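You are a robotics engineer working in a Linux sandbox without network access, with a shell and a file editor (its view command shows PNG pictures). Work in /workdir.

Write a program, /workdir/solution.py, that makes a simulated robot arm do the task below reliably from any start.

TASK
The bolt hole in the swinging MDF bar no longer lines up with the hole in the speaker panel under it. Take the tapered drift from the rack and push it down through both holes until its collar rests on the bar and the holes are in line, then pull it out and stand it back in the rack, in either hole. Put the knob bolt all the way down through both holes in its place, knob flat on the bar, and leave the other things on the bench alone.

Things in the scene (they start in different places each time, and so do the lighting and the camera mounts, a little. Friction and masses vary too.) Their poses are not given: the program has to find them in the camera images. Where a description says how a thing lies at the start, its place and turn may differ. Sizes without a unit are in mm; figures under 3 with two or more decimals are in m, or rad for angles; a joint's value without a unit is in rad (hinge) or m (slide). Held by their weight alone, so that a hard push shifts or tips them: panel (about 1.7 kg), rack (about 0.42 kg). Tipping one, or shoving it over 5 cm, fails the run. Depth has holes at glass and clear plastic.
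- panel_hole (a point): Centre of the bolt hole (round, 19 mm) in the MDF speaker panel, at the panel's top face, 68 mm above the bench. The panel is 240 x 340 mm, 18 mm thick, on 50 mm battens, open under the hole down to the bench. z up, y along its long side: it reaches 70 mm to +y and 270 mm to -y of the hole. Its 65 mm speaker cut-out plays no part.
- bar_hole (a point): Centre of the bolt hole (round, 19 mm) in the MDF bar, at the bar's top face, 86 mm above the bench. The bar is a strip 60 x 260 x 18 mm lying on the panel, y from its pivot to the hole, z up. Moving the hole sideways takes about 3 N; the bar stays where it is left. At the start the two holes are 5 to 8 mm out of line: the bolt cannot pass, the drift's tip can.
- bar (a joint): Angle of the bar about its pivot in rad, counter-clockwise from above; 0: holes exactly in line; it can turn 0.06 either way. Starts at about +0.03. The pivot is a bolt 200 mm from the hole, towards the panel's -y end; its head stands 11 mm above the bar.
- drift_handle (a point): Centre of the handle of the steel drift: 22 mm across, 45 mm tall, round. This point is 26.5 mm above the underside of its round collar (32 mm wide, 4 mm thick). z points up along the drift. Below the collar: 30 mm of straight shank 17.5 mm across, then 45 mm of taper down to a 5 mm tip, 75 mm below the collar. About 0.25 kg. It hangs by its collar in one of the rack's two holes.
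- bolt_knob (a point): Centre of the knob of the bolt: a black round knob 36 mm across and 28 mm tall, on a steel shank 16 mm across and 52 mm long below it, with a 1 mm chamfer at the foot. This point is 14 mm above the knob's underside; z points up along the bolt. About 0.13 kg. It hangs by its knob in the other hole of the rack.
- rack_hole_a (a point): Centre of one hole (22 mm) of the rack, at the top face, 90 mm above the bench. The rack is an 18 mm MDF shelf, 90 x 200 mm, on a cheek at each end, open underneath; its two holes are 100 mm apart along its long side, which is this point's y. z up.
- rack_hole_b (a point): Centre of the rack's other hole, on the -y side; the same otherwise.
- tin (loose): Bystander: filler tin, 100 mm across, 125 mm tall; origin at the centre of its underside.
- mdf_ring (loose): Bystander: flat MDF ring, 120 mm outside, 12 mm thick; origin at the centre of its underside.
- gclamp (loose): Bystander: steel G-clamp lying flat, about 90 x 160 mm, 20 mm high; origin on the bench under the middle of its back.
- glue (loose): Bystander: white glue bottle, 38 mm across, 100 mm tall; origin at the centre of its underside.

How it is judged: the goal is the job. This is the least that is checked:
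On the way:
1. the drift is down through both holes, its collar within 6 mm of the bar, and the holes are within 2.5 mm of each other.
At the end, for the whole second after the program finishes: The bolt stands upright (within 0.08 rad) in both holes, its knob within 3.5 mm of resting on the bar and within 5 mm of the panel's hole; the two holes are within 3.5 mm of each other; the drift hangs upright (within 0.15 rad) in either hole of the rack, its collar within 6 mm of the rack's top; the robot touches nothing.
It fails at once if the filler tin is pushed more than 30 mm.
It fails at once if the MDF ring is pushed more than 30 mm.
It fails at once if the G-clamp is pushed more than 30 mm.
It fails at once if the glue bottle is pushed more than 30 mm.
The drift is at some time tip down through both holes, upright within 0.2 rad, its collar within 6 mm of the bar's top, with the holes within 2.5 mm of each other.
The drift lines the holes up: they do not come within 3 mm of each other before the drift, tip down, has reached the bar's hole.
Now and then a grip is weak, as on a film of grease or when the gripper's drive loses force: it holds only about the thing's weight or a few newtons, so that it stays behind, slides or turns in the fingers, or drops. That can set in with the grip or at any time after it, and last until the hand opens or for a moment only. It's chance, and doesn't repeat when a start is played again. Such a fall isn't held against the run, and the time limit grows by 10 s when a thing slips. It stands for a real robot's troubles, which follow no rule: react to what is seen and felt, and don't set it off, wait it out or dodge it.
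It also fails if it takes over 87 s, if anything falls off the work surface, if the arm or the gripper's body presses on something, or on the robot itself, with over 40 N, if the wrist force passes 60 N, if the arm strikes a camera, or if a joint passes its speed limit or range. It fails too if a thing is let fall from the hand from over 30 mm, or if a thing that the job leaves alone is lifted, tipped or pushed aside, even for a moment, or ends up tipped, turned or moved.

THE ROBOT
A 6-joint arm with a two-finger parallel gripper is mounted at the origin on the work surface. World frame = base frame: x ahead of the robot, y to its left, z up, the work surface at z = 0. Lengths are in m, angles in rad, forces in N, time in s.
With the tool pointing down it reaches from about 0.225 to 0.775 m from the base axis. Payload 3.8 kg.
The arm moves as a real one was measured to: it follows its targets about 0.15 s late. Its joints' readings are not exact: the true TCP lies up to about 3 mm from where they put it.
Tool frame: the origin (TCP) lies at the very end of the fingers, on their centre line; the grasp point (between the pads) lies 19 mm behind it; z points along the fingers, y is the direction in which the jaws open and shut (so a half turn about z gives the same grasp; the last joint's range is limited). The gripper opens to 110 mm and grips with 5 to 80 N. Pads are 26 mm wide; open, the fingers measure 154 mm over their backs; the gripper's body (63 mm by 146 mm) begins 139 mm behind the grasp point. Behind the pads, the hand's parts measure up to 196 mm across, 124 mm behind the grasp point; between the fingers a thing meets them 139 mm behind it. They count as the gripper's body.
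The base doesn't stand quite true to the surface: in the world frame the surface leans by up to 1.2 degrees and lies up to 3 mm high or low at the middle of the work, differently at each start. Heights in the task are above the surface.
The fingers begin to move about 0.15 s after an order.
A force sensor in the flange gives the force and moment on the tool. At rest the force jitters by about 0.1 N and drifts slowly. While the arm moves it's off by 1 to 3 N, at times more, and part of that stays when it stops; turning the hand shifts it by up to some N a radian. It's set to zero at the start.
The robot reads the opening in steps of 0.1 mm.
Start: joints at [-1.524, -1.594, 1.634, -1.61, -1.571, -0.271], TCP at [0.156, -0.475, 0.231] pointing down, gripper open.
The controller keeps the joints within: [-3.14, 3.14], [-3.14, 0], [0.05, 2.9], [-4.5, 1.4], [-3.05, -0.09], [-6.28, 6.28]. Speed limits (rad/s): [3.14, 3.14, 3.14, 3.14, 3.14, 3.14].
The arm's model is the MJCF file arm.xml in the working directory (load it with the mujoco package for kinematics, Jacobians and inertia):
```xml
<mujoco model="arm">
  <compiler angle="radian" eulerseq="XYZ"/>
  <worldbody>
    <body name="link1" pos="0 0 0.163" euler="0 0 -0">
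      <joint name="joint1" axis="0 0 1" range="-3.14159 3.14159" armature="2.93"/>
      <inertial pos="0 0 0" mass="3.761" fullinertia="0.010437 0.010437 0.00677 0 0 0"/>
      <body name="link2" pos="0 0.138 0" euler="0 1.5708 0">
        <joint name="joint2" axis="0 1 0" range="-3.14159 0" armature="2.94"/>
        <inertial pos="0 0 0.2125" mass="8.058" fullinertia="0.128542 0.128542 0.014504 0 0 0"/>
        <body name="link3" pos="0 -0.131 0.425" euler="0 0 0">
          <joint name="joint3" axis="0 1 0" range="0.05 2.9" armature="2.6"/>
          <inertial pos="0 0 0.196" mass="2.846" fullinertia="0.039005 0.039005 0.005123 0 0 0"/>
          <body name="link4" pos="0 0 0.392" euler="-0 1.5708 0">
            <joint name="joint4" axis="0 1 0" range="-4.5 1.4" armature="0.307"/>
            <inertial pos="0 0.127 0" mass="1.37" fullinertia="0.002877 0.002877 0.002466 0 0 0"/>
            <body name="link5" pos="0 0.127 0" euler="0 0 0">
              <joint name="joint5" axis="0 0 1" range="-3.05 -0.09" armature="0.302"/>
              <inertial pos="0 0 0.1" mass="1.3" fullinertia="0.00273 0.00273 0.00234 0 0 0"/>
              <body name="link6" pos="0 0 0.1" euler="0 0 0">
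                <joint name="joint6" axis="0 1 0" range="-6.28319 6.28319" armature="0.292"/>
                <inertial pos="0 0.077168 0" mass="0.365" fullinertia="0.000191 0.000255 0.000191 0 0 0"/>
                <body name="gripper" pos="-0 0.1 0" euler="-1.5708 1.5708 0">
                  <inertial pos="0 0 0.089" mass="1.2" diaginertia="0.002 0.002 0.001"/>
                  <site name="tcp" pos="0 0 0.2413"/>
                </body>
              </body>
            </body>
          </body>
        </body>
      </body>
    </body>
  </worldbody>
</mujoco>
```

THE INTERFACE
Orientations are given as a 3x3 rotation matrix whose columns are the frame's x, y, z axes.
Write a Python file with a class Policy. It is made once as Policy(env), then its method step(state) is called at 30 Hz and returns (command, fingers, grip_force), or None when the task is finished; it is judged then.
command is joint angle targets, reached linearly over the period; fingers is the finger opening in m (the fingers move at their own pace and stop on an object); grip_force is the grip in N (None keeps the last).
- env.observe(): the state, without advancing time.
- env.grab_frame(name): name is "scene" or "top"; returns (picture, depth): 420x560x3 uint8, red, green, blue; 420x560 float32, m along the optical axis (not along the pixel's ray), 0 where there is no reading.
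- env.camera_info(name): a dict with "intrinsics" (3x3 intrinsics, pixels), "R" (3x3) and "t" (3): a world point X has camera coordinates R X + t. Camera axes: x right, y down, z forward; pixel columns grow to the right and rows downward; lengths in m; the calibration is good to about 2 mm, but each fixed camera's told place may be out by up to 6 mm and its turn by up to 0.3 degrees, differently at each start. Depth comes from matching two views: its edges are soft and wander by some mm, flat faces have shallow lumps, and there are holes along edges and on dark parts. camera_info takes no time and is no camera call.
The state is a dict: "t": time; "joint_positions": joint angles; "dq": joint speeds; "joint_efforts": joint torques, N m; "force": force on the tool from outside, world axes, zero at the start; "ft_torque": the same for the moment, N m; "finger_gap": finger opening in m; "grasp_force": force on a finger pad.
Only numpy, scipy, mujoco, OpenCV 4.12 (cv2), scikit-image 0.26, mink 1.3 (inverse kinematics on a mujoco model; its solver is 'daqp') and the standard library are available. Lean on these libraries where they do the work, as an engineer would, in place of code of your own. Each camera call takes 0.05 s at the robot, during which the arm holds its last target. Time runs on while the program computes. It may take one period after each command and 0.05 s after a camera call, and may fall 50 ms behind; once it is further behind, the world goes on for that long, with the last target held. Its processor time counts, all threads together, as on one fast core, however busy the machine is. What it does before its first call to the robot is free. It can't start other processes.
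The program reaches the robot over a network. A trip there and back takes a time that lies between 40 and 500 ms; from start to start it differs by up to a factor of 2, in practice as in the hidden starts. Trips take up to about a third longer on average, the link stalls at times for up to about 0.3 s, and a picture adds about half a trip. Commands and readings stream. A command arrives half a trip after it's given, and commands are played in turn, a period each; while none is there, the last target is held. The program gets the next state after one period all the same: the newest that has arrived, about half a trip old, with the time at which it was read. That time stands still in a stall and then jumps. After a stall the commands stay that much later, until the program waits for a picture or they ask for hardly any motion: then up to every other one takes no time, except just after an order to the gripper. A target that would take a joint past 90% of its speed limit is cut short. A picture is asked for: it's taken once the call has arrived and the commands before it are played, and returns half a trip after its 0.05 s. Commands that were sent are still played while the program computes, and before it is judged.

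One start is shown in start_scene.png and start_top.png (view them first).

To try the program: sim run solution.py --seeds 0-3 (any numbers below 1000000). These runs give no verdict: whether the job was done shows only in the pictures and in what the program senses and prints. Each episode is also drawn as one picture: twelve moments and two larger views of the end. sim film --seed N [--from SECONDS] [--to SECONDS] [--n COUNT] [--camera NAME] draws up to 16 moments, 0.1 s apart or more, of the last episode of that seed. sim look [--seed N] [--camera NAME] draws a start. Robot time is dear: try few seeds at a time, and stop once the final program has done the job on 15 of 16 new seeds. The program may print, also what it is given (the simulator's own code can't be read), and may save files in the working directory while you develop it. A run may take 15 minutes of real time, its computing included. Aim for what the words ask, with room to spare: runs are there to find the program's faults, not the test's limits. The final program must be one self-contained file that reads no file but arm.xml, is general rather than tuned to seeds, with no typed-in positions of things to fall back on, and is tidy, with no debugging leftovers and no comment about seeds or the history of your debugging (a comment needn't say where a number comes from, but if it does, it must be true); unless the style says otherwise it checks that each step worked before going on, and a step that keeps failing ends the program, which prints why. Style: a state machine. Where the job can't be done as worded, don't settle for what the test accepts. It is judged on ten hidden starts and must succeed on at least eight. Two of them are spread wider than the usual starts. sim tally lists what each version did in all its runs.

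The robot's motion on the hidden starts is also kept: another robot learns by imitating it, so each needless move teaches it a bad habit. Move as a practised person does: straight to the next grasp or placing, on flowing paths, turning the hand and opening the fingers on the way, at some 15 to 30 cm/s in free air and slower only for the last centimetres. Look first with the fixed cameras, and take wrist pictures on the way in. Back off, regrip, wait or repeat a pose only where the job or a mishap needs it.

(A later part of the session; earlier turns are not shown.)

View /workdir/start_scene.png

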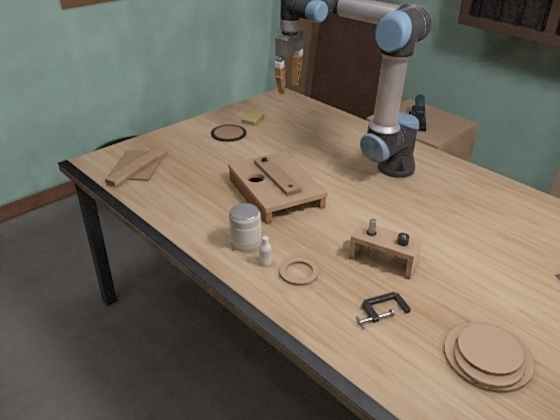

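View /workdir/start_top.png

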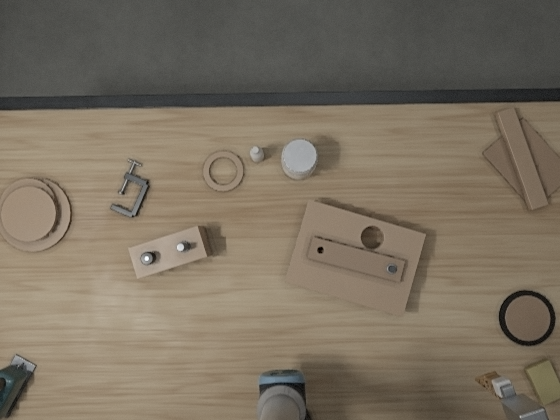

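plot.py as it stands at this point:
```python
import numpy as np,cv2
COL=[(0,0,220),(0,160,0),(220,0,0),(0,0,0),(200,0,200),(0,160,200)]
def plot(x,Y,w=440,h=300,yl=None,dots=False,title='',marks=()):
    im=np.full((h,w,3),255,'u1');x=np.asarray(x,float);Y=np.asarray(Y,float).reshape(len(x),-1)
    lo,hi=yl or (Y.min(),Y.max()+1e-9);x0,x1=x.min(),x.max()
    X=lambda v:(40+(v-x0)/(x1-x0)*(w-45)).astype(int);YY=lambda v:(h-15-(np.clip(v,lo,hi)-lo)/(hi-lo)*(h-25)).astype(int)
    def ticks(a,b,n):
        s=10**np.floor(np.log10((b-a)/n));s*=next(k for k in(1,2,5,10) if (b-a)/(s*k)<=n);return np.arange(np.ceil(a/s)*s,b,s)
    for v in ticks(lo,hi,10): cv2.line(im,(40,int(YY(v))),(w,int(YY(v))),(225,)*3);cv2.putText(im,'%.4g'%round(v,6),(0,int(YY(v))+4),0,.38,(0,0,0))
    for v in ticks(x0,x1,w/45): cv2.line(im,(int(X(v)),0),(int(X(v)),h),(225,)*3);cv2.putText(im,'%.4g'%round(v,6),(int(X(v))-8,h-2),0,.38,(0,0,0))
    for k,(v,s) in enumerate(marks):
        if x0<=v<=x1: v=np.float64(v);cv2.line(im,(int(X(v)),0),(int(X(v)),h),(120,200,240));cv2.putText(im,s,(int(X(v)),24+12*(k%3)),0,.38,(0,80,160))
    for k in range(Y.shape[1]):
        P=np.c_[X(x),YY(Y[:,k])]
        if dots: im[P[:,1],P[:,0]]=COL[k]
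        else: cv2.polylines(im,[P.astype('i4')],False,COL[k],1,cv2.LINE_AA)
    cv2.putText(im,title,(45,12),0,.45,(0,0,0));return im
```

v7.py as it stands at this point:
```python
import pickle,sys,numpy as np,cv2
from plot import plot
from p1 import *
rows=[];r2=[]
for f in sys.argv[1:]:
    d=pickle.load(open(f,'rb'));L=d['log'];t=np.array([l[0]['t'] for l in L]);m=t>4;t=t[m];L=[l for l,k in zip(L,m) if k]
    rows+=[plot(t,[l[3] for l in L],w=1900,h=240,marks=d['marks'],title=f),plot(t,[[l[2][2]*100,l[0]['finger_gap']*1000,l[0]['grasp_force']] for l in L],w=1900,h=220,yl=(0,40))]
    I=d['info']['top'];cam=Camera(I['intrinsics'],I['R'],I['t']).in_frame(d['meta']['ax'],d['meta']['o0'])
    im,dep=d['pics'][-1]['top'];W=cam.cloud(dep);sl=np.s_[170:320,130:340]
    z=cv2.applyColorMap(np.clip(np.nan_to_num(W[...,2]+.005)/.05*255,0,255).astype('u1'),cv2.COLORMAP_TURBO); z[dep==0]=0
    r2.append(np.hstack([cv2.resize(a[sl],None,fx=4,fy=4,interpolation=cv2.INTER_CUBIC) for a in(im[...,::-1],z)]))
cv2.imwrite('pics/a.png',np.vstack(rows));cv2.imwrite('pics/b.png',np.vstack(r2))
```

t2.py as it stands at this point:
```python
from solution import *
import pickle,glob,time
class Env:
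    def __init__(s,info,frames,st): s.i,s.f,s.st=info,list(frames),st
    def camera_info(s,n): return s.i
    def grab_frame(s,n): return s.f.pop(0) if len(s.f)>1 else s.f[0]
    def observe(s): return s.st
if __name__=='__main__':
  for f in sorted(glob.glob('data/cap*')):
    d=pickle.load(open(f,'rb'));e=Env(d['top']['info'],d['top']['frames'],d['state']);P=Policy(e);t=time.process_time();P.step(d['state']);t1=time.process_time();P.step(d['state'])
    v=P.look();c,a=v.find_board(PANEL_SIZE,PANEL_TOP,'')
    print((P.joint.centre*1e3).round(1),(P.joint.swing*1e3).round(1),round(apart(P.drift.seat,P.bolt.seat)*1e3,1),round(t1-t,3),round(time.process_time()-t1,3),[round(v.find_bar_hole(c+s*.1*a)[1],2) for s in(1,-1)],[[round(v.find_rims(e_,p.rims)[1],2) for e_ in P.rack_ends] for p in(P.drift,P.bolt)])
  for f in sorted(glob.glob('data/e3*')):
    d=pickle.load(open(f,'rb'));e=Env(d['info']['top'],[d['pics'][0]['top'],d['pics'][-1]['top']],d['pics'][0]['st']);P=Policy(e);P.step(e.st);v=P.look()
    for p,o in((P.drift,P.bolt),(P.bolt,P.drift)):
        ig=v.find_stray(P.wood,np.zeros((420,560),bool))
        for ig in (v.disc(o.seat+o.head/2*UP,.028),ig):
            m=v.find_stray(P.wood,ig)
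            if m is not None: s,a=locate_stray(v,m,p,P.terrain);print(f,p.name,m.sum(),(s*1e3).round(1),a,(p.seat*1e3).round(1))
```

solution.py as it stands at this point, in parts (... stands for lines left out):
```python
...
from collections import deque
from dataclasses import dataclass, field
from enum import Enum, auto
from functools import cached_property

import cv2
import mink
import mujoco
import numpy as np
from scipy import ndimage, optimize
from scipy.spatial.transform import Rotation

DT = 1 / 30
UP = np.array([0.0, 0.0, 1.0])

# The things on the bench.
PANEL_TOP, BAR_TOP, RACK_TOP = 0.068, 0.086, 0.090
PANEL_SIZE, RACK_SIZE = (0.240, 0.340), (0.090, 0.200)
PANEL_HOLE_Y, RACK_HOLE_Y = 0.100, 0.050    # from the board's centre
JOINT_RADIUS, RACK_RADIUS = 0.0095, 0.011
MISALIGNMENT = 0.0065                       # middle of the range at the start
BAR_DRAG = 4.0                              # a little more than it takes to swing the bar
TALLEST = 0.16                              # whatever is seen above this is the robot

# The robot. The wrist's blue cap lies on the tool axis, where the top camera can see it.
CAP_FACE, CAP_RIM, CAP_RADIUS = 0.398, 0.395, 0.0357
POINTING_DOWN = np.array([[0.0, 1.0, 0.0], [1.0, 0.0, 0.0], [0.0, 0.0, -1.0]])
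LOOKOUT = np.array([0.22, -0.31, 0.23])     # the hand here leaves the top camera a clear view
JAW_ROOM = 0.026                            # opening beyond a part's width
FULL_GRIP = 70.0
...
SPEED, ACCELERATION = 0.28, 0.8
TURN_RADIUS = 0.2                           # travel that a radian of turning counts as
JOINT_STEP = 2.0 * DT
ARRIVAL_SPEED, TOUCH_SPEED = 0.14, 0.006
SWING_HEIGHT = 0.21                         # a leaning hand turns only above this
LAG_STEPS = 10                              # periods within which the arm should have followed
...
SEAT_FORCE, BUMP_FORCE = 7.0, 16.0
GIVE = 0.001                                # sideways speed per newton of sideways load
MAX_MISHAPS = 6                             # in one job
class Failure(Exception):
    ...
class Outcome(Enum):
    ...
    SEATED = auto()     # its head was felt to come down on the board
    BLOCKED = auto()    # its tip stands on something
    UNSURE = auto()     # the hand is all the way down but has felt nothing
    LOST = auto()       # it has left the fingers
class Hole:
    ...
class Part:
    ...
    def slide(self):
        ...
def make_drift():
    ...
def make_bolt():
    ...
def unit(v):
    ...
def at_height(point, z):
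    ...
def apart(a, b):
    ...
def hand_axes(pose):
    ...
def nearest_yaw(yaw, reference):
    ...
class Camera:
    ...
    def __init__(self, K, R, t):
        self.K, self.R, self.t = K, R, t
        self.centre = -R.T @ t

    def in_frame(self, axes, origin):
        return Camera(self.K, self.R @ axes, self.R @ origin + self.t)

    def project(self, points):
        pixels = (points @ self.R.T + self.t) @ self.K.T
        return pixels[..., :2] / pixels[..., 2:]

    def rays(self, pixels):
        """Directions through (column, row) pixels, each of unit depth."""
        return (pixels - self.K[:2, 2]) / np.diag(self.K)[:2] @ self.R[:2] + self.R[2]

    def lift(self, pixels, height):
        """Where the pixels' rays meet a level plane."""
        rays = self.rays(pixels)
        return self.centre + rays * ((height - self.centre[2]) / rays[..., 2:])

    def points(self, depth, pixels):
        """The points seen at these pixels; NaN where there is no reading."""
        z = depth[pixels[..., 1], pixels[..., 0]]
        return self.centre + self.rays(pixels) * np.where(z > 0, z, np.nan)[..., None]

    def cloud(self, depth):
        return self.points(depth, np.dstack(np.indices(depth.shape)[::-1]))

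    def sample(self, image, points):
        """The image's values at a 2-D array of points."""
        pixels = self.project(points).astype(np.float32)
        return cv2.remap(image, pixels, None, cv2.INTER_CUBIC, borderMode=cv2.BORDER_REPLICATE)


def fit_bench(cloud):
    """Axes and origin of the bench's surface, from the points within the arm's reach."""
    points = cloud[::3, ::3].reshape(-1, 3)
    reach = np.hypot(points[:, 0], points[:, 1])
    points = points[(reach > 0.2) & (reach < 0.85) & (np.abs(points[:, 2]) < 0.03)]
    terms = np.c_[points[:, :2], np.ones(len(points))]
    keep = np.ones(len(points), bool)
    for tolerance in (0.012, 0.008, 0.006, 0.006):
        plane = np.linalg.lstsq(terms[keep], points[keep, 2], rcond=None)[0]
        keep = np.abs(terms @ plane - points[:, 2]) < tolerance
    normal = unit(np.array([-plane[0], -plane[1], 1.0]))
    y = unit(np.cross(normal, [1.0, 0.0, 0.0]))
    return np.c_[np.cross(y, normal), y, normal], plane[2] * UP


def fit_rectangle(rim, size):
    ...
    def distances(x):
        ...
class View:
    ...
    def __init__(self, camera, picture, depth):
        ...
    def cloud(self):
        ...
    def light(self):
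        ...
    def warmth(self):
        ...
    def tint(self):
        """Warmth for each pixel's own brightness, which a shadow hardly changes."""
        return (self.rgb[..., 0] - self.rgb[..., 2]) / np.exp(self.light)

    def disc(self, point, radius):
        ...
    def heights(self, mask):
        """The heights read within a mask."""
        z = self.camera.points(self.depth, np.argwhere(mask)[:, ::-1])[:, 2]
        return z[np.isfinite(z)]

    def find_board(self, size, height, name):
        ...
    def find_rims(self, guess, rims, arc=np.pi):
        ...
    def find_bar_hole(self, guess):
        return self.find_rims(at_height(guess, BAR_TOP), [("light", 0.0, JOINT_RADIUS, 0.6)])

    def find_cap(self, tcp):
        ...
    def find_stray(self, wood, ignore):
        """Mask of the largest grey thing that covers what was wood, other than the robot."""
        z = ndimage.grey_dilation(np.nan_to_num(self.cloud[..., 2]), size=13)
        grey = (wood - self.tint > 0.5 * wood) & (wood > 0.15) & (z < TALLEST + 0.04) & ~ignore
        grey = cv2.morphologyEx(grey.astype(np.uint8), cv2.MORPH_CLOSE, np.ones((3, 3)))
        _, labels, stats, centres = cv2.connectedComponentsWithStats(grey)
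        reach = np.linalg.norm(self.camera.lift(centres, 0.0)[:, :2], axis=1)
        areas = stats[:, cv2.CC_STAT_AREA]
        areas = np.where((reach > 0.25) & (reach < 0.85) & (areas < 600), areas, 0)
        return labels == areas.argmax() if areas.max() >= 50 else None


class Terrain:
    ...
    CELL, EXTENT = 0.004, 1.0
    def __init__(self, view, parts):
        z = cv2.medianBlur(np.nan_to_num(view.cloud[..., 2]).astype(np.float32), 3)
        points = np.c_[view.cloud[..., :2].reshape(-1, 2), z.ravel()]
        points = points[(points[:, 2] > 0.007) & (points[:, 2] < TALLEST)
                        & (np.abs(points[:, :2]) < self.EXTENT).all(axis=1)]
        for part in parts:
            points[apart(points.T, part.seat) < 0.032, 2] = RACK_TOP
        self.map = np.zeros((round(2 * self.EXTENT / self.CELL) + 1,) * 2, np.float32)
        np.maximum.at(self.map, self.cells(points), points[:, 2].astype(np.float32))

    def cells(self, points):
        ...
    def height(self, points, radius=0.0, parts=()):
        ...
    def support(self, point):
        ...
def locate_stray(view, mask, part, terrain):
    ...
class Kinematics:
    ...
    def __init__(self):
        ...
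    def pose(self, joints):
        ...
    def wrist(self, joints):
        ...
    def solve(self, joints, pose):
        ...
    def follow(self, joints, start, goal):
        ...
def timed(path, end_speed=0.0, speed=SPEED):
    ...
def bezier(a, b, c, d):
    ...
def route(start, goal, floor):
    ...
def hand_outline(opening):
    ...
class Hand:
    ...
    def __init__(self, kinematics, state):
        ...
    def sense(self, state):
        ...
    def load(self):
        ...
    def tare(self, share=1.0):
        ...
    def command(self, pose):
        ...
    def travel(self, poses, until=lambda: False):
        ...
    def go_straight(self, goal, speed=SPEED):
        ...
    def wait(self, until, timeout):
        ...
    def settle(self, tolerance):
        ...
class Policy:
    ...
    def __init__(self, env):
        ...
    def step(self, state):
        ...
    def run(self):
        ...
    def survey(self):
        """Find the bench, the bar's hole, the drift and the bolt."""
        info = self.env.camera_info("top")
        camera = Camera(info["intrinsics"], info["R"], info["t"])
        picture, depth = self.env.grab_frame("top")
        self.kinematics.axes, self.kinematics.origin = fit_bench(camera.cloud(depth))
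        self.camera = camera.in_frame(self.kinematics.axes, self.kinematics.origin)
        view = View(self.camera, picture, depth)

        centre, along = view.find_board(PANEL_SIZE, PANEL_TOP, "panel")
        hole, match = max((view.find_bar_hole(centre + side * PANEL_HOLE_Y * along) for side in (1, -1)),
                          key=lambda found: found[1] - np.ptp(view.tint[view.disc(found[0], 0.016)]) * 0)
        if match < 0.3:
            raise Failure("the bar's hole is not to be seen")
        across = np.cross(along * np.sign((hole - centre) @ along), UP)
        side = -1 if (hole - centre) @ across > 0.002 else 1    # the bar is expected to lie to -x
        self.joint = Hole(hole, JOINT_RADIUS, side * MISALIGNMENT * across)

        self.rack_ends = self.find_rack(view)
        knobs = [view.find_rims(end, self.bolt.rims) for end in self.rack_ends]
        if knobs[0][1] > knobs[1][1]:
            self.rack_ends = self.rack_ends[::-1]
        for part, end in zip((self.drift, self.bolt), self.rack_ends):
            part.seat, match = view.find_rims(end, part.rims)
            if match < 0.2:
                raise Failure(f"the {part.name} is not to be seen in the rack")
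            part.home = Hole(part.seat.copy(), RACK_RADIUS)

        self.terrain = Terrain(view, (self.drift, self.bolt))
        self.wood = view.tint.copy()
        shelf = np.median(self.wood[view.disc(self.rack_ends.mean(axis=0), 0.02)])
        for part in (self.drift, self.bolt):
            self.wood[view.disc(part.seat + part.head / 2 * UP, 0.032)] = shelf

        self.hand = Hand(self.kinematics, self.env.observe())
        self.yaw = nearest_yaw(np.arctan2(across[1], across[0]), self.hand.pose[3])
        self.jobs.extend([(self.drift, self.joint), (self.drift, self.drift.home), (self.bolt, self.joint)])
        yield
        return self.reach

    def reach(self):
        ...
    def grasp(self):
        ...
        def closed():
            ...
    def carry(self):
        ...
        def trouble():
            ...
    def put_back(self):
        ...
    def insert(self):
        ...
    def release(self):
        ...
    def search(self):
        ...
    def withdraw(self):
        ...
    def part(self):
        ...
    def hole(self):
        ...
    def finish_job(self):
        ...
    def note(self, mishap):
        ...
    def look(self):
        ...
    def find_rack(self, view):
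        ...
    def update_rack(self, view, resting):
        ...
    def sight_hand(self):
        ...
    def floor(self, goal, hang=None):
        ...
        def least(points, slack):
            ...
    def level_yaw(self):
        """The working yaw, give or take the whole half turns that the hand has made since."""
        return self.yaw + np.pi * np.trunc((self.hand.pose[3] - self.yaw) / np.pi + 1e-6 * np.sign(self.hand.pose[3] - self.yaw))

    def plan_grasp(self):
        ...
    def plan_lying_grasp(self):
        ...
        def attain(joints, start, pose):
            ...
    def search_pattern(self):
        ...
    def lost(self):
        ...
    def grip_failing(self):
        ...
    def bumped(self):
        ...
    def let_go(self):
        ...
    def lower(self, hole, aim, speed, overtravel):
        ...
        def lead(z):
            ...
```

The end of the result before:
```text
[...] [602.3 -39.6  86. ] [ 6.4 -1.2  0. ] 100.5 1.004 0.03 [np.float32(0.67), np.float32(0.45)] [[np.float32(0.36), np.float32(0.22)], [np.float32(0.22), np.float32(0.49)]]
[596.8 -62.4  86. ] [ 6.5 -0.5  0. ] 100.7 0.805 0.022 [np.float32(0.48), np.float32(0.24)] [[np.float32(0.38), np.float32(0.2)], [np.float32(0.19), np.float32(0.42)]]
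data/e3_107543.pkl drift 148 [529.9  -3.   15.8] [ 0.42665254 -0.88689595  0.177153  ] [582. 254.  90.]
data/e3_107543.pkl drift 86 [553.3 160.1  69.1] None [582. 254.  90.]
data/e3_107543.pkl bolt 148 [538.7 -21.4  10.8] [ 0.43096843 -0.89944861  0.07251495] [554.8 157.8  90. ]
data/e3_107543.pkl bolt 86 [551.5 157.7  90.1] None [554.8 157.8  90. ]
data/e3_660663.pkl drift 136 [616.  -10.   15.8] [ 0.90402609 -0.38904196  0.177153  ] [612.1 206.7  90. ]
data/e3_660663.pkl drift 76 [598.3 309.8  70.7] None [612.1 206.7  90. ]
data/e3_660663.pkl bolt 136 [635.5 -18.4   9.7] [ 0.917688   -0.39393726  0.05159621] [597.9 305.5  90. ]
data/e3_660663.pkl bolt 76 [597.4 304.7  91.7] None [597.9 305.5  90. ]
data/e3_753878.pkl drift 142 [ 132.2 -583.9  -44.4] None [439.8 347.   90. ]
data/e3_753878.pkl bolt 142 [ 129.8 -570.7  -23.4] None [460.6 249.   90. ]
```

```bash
cd /workdir; cat > t3.py <<'E'
from t2 import *
import cProfile,pstats
rows=[]
for f in sorted(glob.glob('data/e3*')):
    d=pickle.load(open(f,'rb'));e=Env(d['info']['top'],[d['pics'][0]['top'],d['pics'][-1]['top']],d['pics'][0]['st']);P=Policy(e)
    pr=cProfile.Profile();pr.runcall(P.step,e.st);v=P.look()
    v0=View(P.camera,*d['pics'][0]['top'])
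    sl=np.s_[185:340,145:320]
    g=lambda a:np.clip(a*255,0,255).astype('u1')[...,None].repeat(3,2)
    dz=np.nan_to_num(v.cloud[...,2]-v0.cloud[...,2])
    rows.append(np.hstack([cv2.resize(a[sl],None,fx=2.7,fy=2.7,interpolation=0) for a in(d['pics'][-1]['top'][0][...,::-1],g(v.tint/P.wood*.7),g(np.exp(v.light-v0.light)*.7),g(dz/.04+.2))]))
pstats.Stats(pr).sort_stats('cumtime').print_stats(16)
cv2.imwrite('pics/a.png',np.vstack(rows))
E
OMP_NUM_THREADS=1 python t3.py | cut -c1-130
```

View /workdir/pics/a.png

```text
         16768 function calls (16743 primitive calls) in 0.489 seconds

   Ordered by: cumulative time
   List reduced from 318 to 16 due to restriction <16>

   ncalls  tottime  percall  cumtime  percall filename:lineno(function)
        1    0.000    0.000    0.489    0.489 /workdir/solution.py:562(run)
        1    0.000    0.000    0.489    0.489 /workdir/solution.py:573(survey)
        1    0.000    0.000    0.489    0.489 /workdir/solution.py:477(__init__)
        1    0.000    0.000    0.489    0.489 /workdir/solution.py:486(sense)
        2    0.000    0.000    0.413    0.206 /workdir/solution.py:169(cloud)
        2    0.013    0.006    0.335    0.168 /workdir/solution.py:164(points)
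        5    0.322    0.064    0.323    0.065 /workdir/solution.py:155(rays)
        2    0.002    0.001    0.275    0.138 /workdir/solution.py:247(find_board)
        1    0.000    0.000    0.244    0.244 /workdir/solution.py:217(cloud)
        3    0.000    0.000    0.027    0.009 /workdir/solution.py:193(fit_rectangle)


/workdir/t3.py:11: RuntimeWarning: divide by zero encountered in divide
  rows.append(np.hstack([cv2.resize(a[sl],None,fx=2.7,fy=2.7,interpolation=0) for a in(d['pics'][-1]['top'][0][...,::-1],g(v.tint/P.wood*.7),g(np.exp(v.light-v0.light)*.7),g(dz/.04+.2))]))
/workdir/t3.py:11: RuntimeWarning: invalid value encountered in divide
  rows.append(np.hstack([cv2.resize(a[sl],None,fx=2.7,fy=2.7,interpolation=0) for a in(d['pics'][-1]['top'][0][...,::-1],g(v.tint/P.wood*.7),g(np.exp(v.light-v0.light)*.7),g(dz/.04+.2))]))
/workdir/t3.py:9: RuntimeWarning: invalid value encountered in cast
  g=lambda a:np.clip(a*255,0,255).astype('u1')[...,None].repeat(3,2)
```

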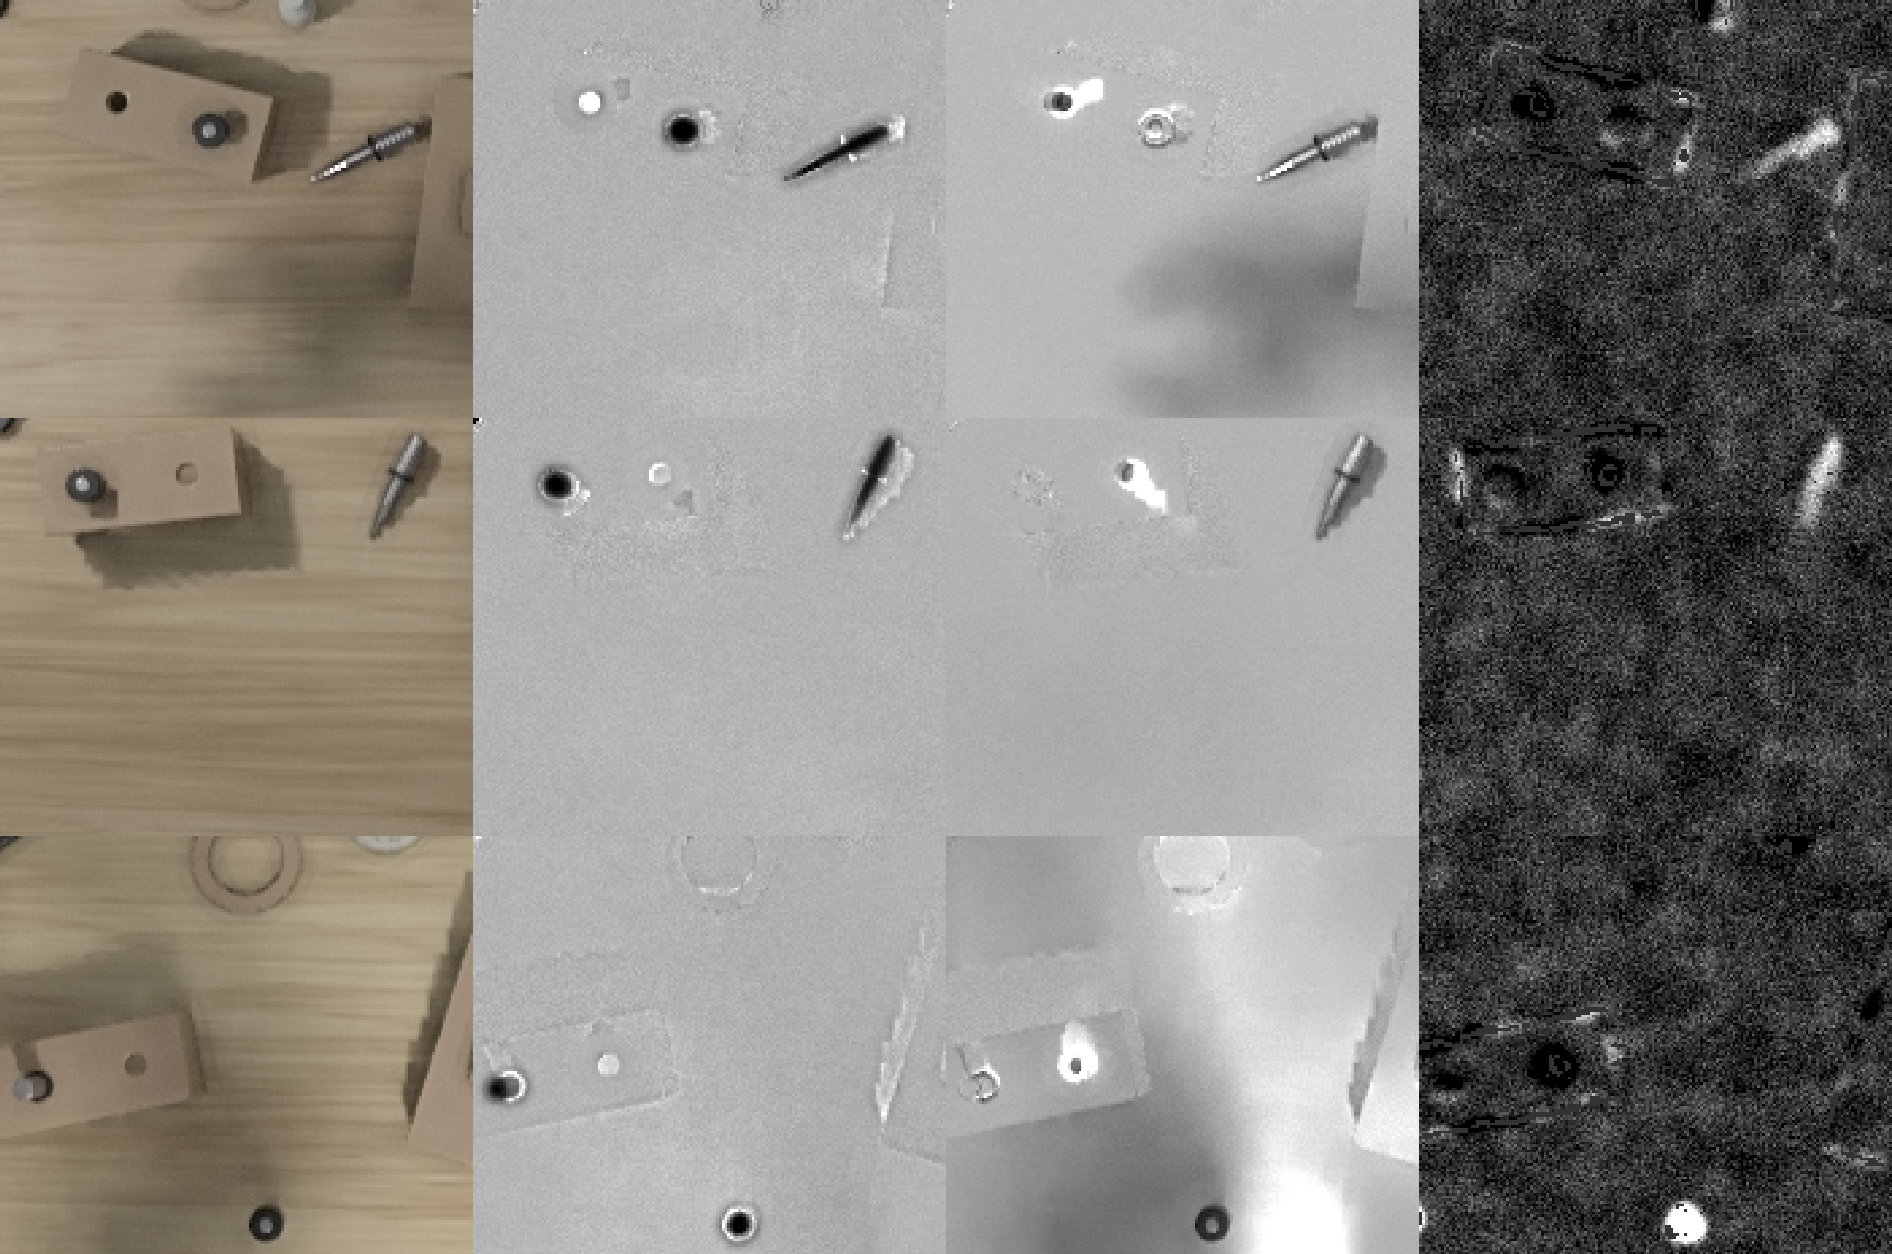

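```bash
cd /workdir; python - <<'E'
s=open('solution.py').read()
def rep(a,b):
    global s
    assert s.count(a)==1,a
    s=s.replace(a,b)
a=s.index("    def rays(self");b=s.index("    def sample(self")
s=s[:a]+'''    def lift(self, pixels, height):
        """Where the rays of these (column, row) pixels meet a level plane."""
        rays = np.c_[pixels, np.ones(len(pixels))] @ self.unproject.T
        return self.centre + rays * ((height - self.centre[2]) / rays[:, 2:])

    def cloud(self, depth):
        """The point seen at each pixel; NaN where there is no reading."""
        z = np.where(depth > 0, depth, np.float32("nan"))
        v, u = np.indices(depth.shape, np.float32, sparse=True)
        return cv2.transform(cv2.merge([u * z, v * z, z]), np.c_[self.unproject, self.centre])

'''+s[b:]
rep("        self.centre = -R.T @ t\n","        self.centre = -R.T @ t\n        self.unproject = R.T @ np.linalg.inv(K)\n")
rep('''        z = self.camera.points(self.depth, np.argwhere(mask)[:, ::-1])[:, 2]
''','''        z = self.cloud[..., 2][mask]
''')
rep('''        """Warmth for each pixel's own brightness, which a shadow hardly changes."""
        return (self.rgb[..., 0] - self.rgb[..., 2]) / np.exp(self.light)
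''','''        """Warmth for the local brightness, which a shadow hardly changes. Colour comes blurred."""
        return (self.rgb[..., 0] - self.rgb[..., 2]) / cv2.GaussianBlur(np.exp(self.light), (0, 0), 1.4)

    @cached_property
    def robot(self):
        """Mask of the robot, with a margin."""
        return cv2.dilate((self.cloud[..., 2] > TALLEST + 0.03).astype(np.uint8), np.ones((21, 21))) > 0
''')
rep('''        z = ndimage.grey_dilation(np.nan_to_num(self.cloud[..., 2]), size=13)
        grey = (wood - self.tint > 0.5 * wood) & (wood > 0.15) & (z < TALLEST + 0.04) & ~ignore
''','''        grey = (self.tint < 0.72 * wood) & (wood > 0.15) & ~self.robot & ~ignore
''')
rep("from scipy import ndimage, optimize","from scipy import optimize")
rep("self.wood = view.tint.copy()","self.wood = np.where(view.robot, 0, view.tint)")
rep('''        hole, match = max((view.find_bar_hole(centre + side * PANEL_HOLE_Y * along) for side in (1, -1)),
                          key=lambda found: found[1] - np.ptp(view.tint[view.disc(found[0], 0.016)]) * 0)
''','''        hole, match = max((view.find_bar_hole(centre + end * PANEL_HOLE_Y * along) for end in (1, -1)),
                          key=lambda found: found[1])
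''')
rep('''        return self.find_rims(at_height(guess, BAR_TOP), [("light", 0.0, JOINT_RADIUS, 0.6)])
''','''        """A dark circle in the bar near `guess`, and its match; the raised pivot's is lowered."""
        hole, match = self.find_rims(at_height(guess, BAR_TOP), [("light", 0.0, JOINT_RADIUS, 0.6)])
        inside = self.heights(self.disc(hole, JOINT_RADIUS))
        raised = len(inside) > 0 and np.median(inside) > BAR_TOP + 0.005
        return hole, match / 2 if raised else match
''')
rep('''        z = cv2.medianBlur(np.nan_to_num(view.cloud[..., 2]).astype(np.float32), 3)
        points = np.c_[view.cloud[..., :2].reshape(-1, 2), z.ravel()]
        points = points[(points[:, 2] > 0.007) & (points[:, 2] < TALLEST)
                        & (np.abs(points[:, :2]) < self.EXTENT).all(axis=1)]
''','''        z = cv2.medianBlur(np.nan_to_num(view.cloud[..., 2]), 3)
        raised = (z > 0.007) & (view.depth > 0) & ~view.robot
        points = np.c_[view.cloud[raised][:, :2], z[raised]]
''')
rep("points[:, 2].astype(np.float32))","points[:, 2])")
rep("TALLEST + 0.03","TALLEST")
rep("TALLEST = 0.16 ","TALLEST = 0.19 ")
rep('''        return self.yaw + np.pi * np.trunc((self.hand.pose[3] - self.yaw) / np.pi + 1e-6 * np.sign(self.hand.pose[3] - self.yaw))''','''        return self.yaw + np.pi * np.trunc((self.hand.pose[3] - self.yaw) / 3.0)''')
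open('solution.py','w').write(s)
E
sed -i 's/round(v.find_bar_hole(c+s\*.1\*a)\[1\],2)/"%.2f"%v.find_bar_hole(c+s*.1*a)[1]/; s/round(v.find_rims(e_,p.rims)\[1\],2)/"%.2f"%v.find_rims(e_,p.rims)[1]/' t2.py
OMP_NUM_THREADS=1 python t2.py
```

```text
[587.1 -56.2  86. ] [ 6.2  2.  -0. ] 100.3 0.077 0.014 ['0.70', '0.23'] [['0.34', '0.23'], ['0.20', '0.47']]
[493.7 -94.4  86. ] [ 6.2 -1.8  0. ] 99.7 0.314 0.014 ['0.72', '0.20'] [['0.33', '0.20'], ['0.25', '0.58']]
[ 549.8 -171.7   86. ] [ 6.5  0.4 -0. ] 99.8 0.237 0.014 ['0.66', '0.16'] [['0.30', '0.21'], ['0.22', '0.48']]
[ 546.7 -181.2   86. ] [ 6.1 -2.1  0. ] 101.2 0.303 0.012 ['0.63', '0.17'] [['0.33', '0.21'], ['0.25', '0.46']]
[ 472.2 -123.9   86. ] [ 6.4 -1.   0. ] 100.0 0.31 0.013 ['0.74', '0.22'] [['0.37', '0.28'], ['0.25', '0.54']]
[ 468.8 -125.    86. ] [ 6.2 -1.9  0. ] 100.2 0.199 0.014 ['0.63', '0.19'] [['0.35', '0.28'], ['0.22', '0.51']]
[602.3 -39.6  86. ] [ 6.4 -1.2  0. ] 100.5 0.208 0.012 ['0.67', '0.45'] [['0.36', '0.22'], ['0.22', '0.49']]
[596.8 -62.4  86. ] [ 6.5 -0.5  0. ] 100.7 0.122 0.012 ['0.48', '0.12'] [['0.38', '0.20'], ['0.19', '0.42']]
data/e3_107543.pkl drift 275 [531.7  -5.6  15.8] [ 0.42884989 -0.88583553  0.177153  ] [582. 254.  90.]
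data/e3_107543.pkl drift 130 [553.2 160.3  68.7] None [582. 254.  90.]
data/e3_107543.pkl bolt 275 [540.4 -23.9  10.2] [ 0.43357603 -0.89903088  0.06128045] [554.8 157.8  90. ]
data/e3_107543.pkl bolt 130 [551.7 157.9  89.7] None [554.8 157.8  90. ]
data/e3_660663.pkl drift 229 [618.8 -10.7  15.8] [ 0.90091781 -0.39618671  0.177153  ] [612.1 206.7  90. ]
data/e3_660663.pkl drift 123 [598.4 309.8  70.1] None [612.1 206.7  90. ]
data/e3_660663.pkl bolt 229 [638.5 -19.2   8.1] [ 0.91665093 -0.39917621  0.0202341 ] [597.9 305.5  90. ]
data/e3_660663.pkl bolt 123 [597.5 305.   91.1] None [597.9 305.5  90. ]
data/e3_753878.pkl drift 97 [437.2 348.8  85.9] None [439.8 347.   90. ]
data/e3_753878.pkl drift 82 [294.  120.3  31.4] None [439.8 347.   90. ]
data/e3_753878.pkl bolt 82 [300.9 114.9  52.4] None [460.6 249.   90. ]
data/e3_753878.pkl bolt 82 [300.9 114.9  52.4] None [460.6 249.   90. ]
```

```bash
cd /workdir; sed -i 's/BAR_TOP + 0.005$/BAR_TOP + 0.004/' solution.py; cat solution.py dev_tail.py > dev.py; sim run dev.py --seeds 10-13
```

```text
seed 10: ran (28.34 s, 0.27 s of it while the program computed)
  peaks (forces smoothed over 0.04 s; joint_speed as a share of its limit): {'wrist_N': 13.14, 'joint_speed': 0.29}
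  printed:
      joint [ 538.8 -167.2   86. ] [ 6.3 -1.6  0. ] drift [565.8 154.   90. ] bolt [570.7 253.5  90. ]
      10.8 insert->carry drift [ 547.1 -170.4   87.1] None bolt [570.7 253.5  90. ] None slipped False
    Recovering: the drift did not come up with the hand.
      12.9 put_back->reach drift [ 547.1 -170.4   87.1] None bolt [570.7 253.5  90. ] None slipped False
      18.7 insert->release drift [566.2 154.   89.8] None bolt [570.7 253.5  90. ] None slipped False
      26.0 insert->release drift [566.2 154.   89.8] None bolt [ 547.6 -170.6   87.2] None slipped False
    Done: the bolt is in the joint and the drift is in the rack.
    /workdir/data/r_627645.pkl
seed 11: ran (26.45 s, 0.22 s of it while the program computed)
  peaks (forces smoothed over 0.04 s; joint_speed as a share of its limit): {'wrist_N': 21.51, 'joint_speed': 0.33}
  printed:
      joint [ 430.8 -236.5   86. ] [ 6.2 -2.   0. ] drift [457.6  66.2  90. ] bolt [431.  162.7  90. ]
      10.3 insert->carry drift [ 437.3 -238.3   85.4] None bolt [431.  162.7  90. ] None slipped False
    Recovering: the drift did not come up with the hand.
      11.7 put_back->reach drift [ 437.3 -238.3   85.4] None bolt [431.  162.7  90. ] None slipped False
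      16.9 insert->release drift [458.   66.2  89.5] None bolt [431.  162.7  90. ] None slipped False
      24.2 insert->release drift [458.   66.2  89.5] None bolt [ 438.3 -238.9   85.3] None slipped False
    Done: the bolt is in the joint and the drift is in the rack.
    /workdir/data/r_796548.pkl
seed 12: ran (26.16 s, 0.17 s of it while the program computed)
  peaks (forces smoothed over 0.04 s; joint_speed as a share of its limit): {'wrist_N': 16.83, 'joint_speed': 0.32}
  printed:
      joint [ 583.9 -114.    86. ] [ 6.3 -1.5  0. ] drift [478.4 117.5  90. ] bolt [456.4 213.3  90. ]
      10.2 insert->carry drift [ 591.6 -114.7   86.2] None bolt [456.4 213.3  90. ] None slipped False
    Recovering: the drift did not come up with the hand.
      11.7 put_back->reach drift [ 591.6 -114.7   86.2] None bolt [456.4 213.3  90. ] None slipped False
      16.8 insert->release drift [478.8 117.5  89.5] None bolt [456.4 213.3  90. ] None slipped False
      23.9 insert->release drift [478.8 117.5  89.5] None bolt [ 592.1 -114.9   86.5] None slipped False
    Done: the bolt is in the joint and the drift is in the rack.
    /workdir/data/r_563727.pkl
seed 13: ran (30.87 s, 0.15 s of it while the program computed)
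  peaks (forces smoothed over 0.04 s; joint_speed as a share of its limit): {'wrist_N': 14.96, 'joint_speed': 0.27}
  printed:
      joint [ 541.  -164.9   86. ] [ 6.4 -1.   0. ] drift [620.5 179.8  90. ] bolt [597.  278.4  90. ]
      11.4 insert->carry drift [ 547.1 -165.6   86.1] None bolt [597.  278.4  90. ] None slipped False
    Recovering: the drift did not come up with the hand.
      13.1 put_back->reach drift [ 547.1 -165.6   86.1] None bolt [597.  278.4  90. ] None slipped False
      18.4 insert->release drift [620.7 179.9  89.7] None bolt [597.  278.4  90. ] None slipped False
    Recovering: the bolt did not come up with the hand.
      22.1 put_back->reach drift [620.7 179.9  89.7] None bolt [597.  278.4  90. ] None slipped True
      28.6 insert->release drift [620.7 179.9  89.7] None bolt [ 547.5 -165.8   85.5] None slipped False
    Done: the bolt is in the joint and the drift is in the rack.
    /workdir/data/r_962725.pkl
seed 10 drawn, picture: /workdir/pics/film_22_10.png
seed 11 drawn, picture: /workdir/pics/film_22_11.png
seed 12 drawn, picture: /workdir/pics/film_22_12.png
seed 13 drawn, picture: /workdir/pics/film_22_13.png
4 run
```

```bash
cd /workdir; cat > v8.py <<'E'
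import pickle,sys,numpy as np,cv2
from plot import plot
rows=[]
for f in sys.argv[1:]:
    d=pickle.load(open(f'data/r_{f}.pkl','rb'));L=d['log'];t=np.array([l[0]['t'] for l in L])
    A=np.array([l[2] for l in L]);v=np.r_[0,np.linalg.norm(np.diff(A,axis=0),axis=1)/np.maximum(np.diff(t),.02)]
    rows+=[plot(t,[l[3] for l in L],w=1900,h=230,marks=d['marks'],title=f,yl=(-10,22)),plot(t,np.c_[[[l[2][2]*100,l[0]['finger_gap']*1000,l[0]['grasp_force']] for l in L],v*100],w=1900,h=230,yl=(0,40))]
cv2.imwrite('pics/a.png',np.vstack(rows))
E
python v8.py 627645 796548 563727 962725
```

View /workdir/pics/a.png

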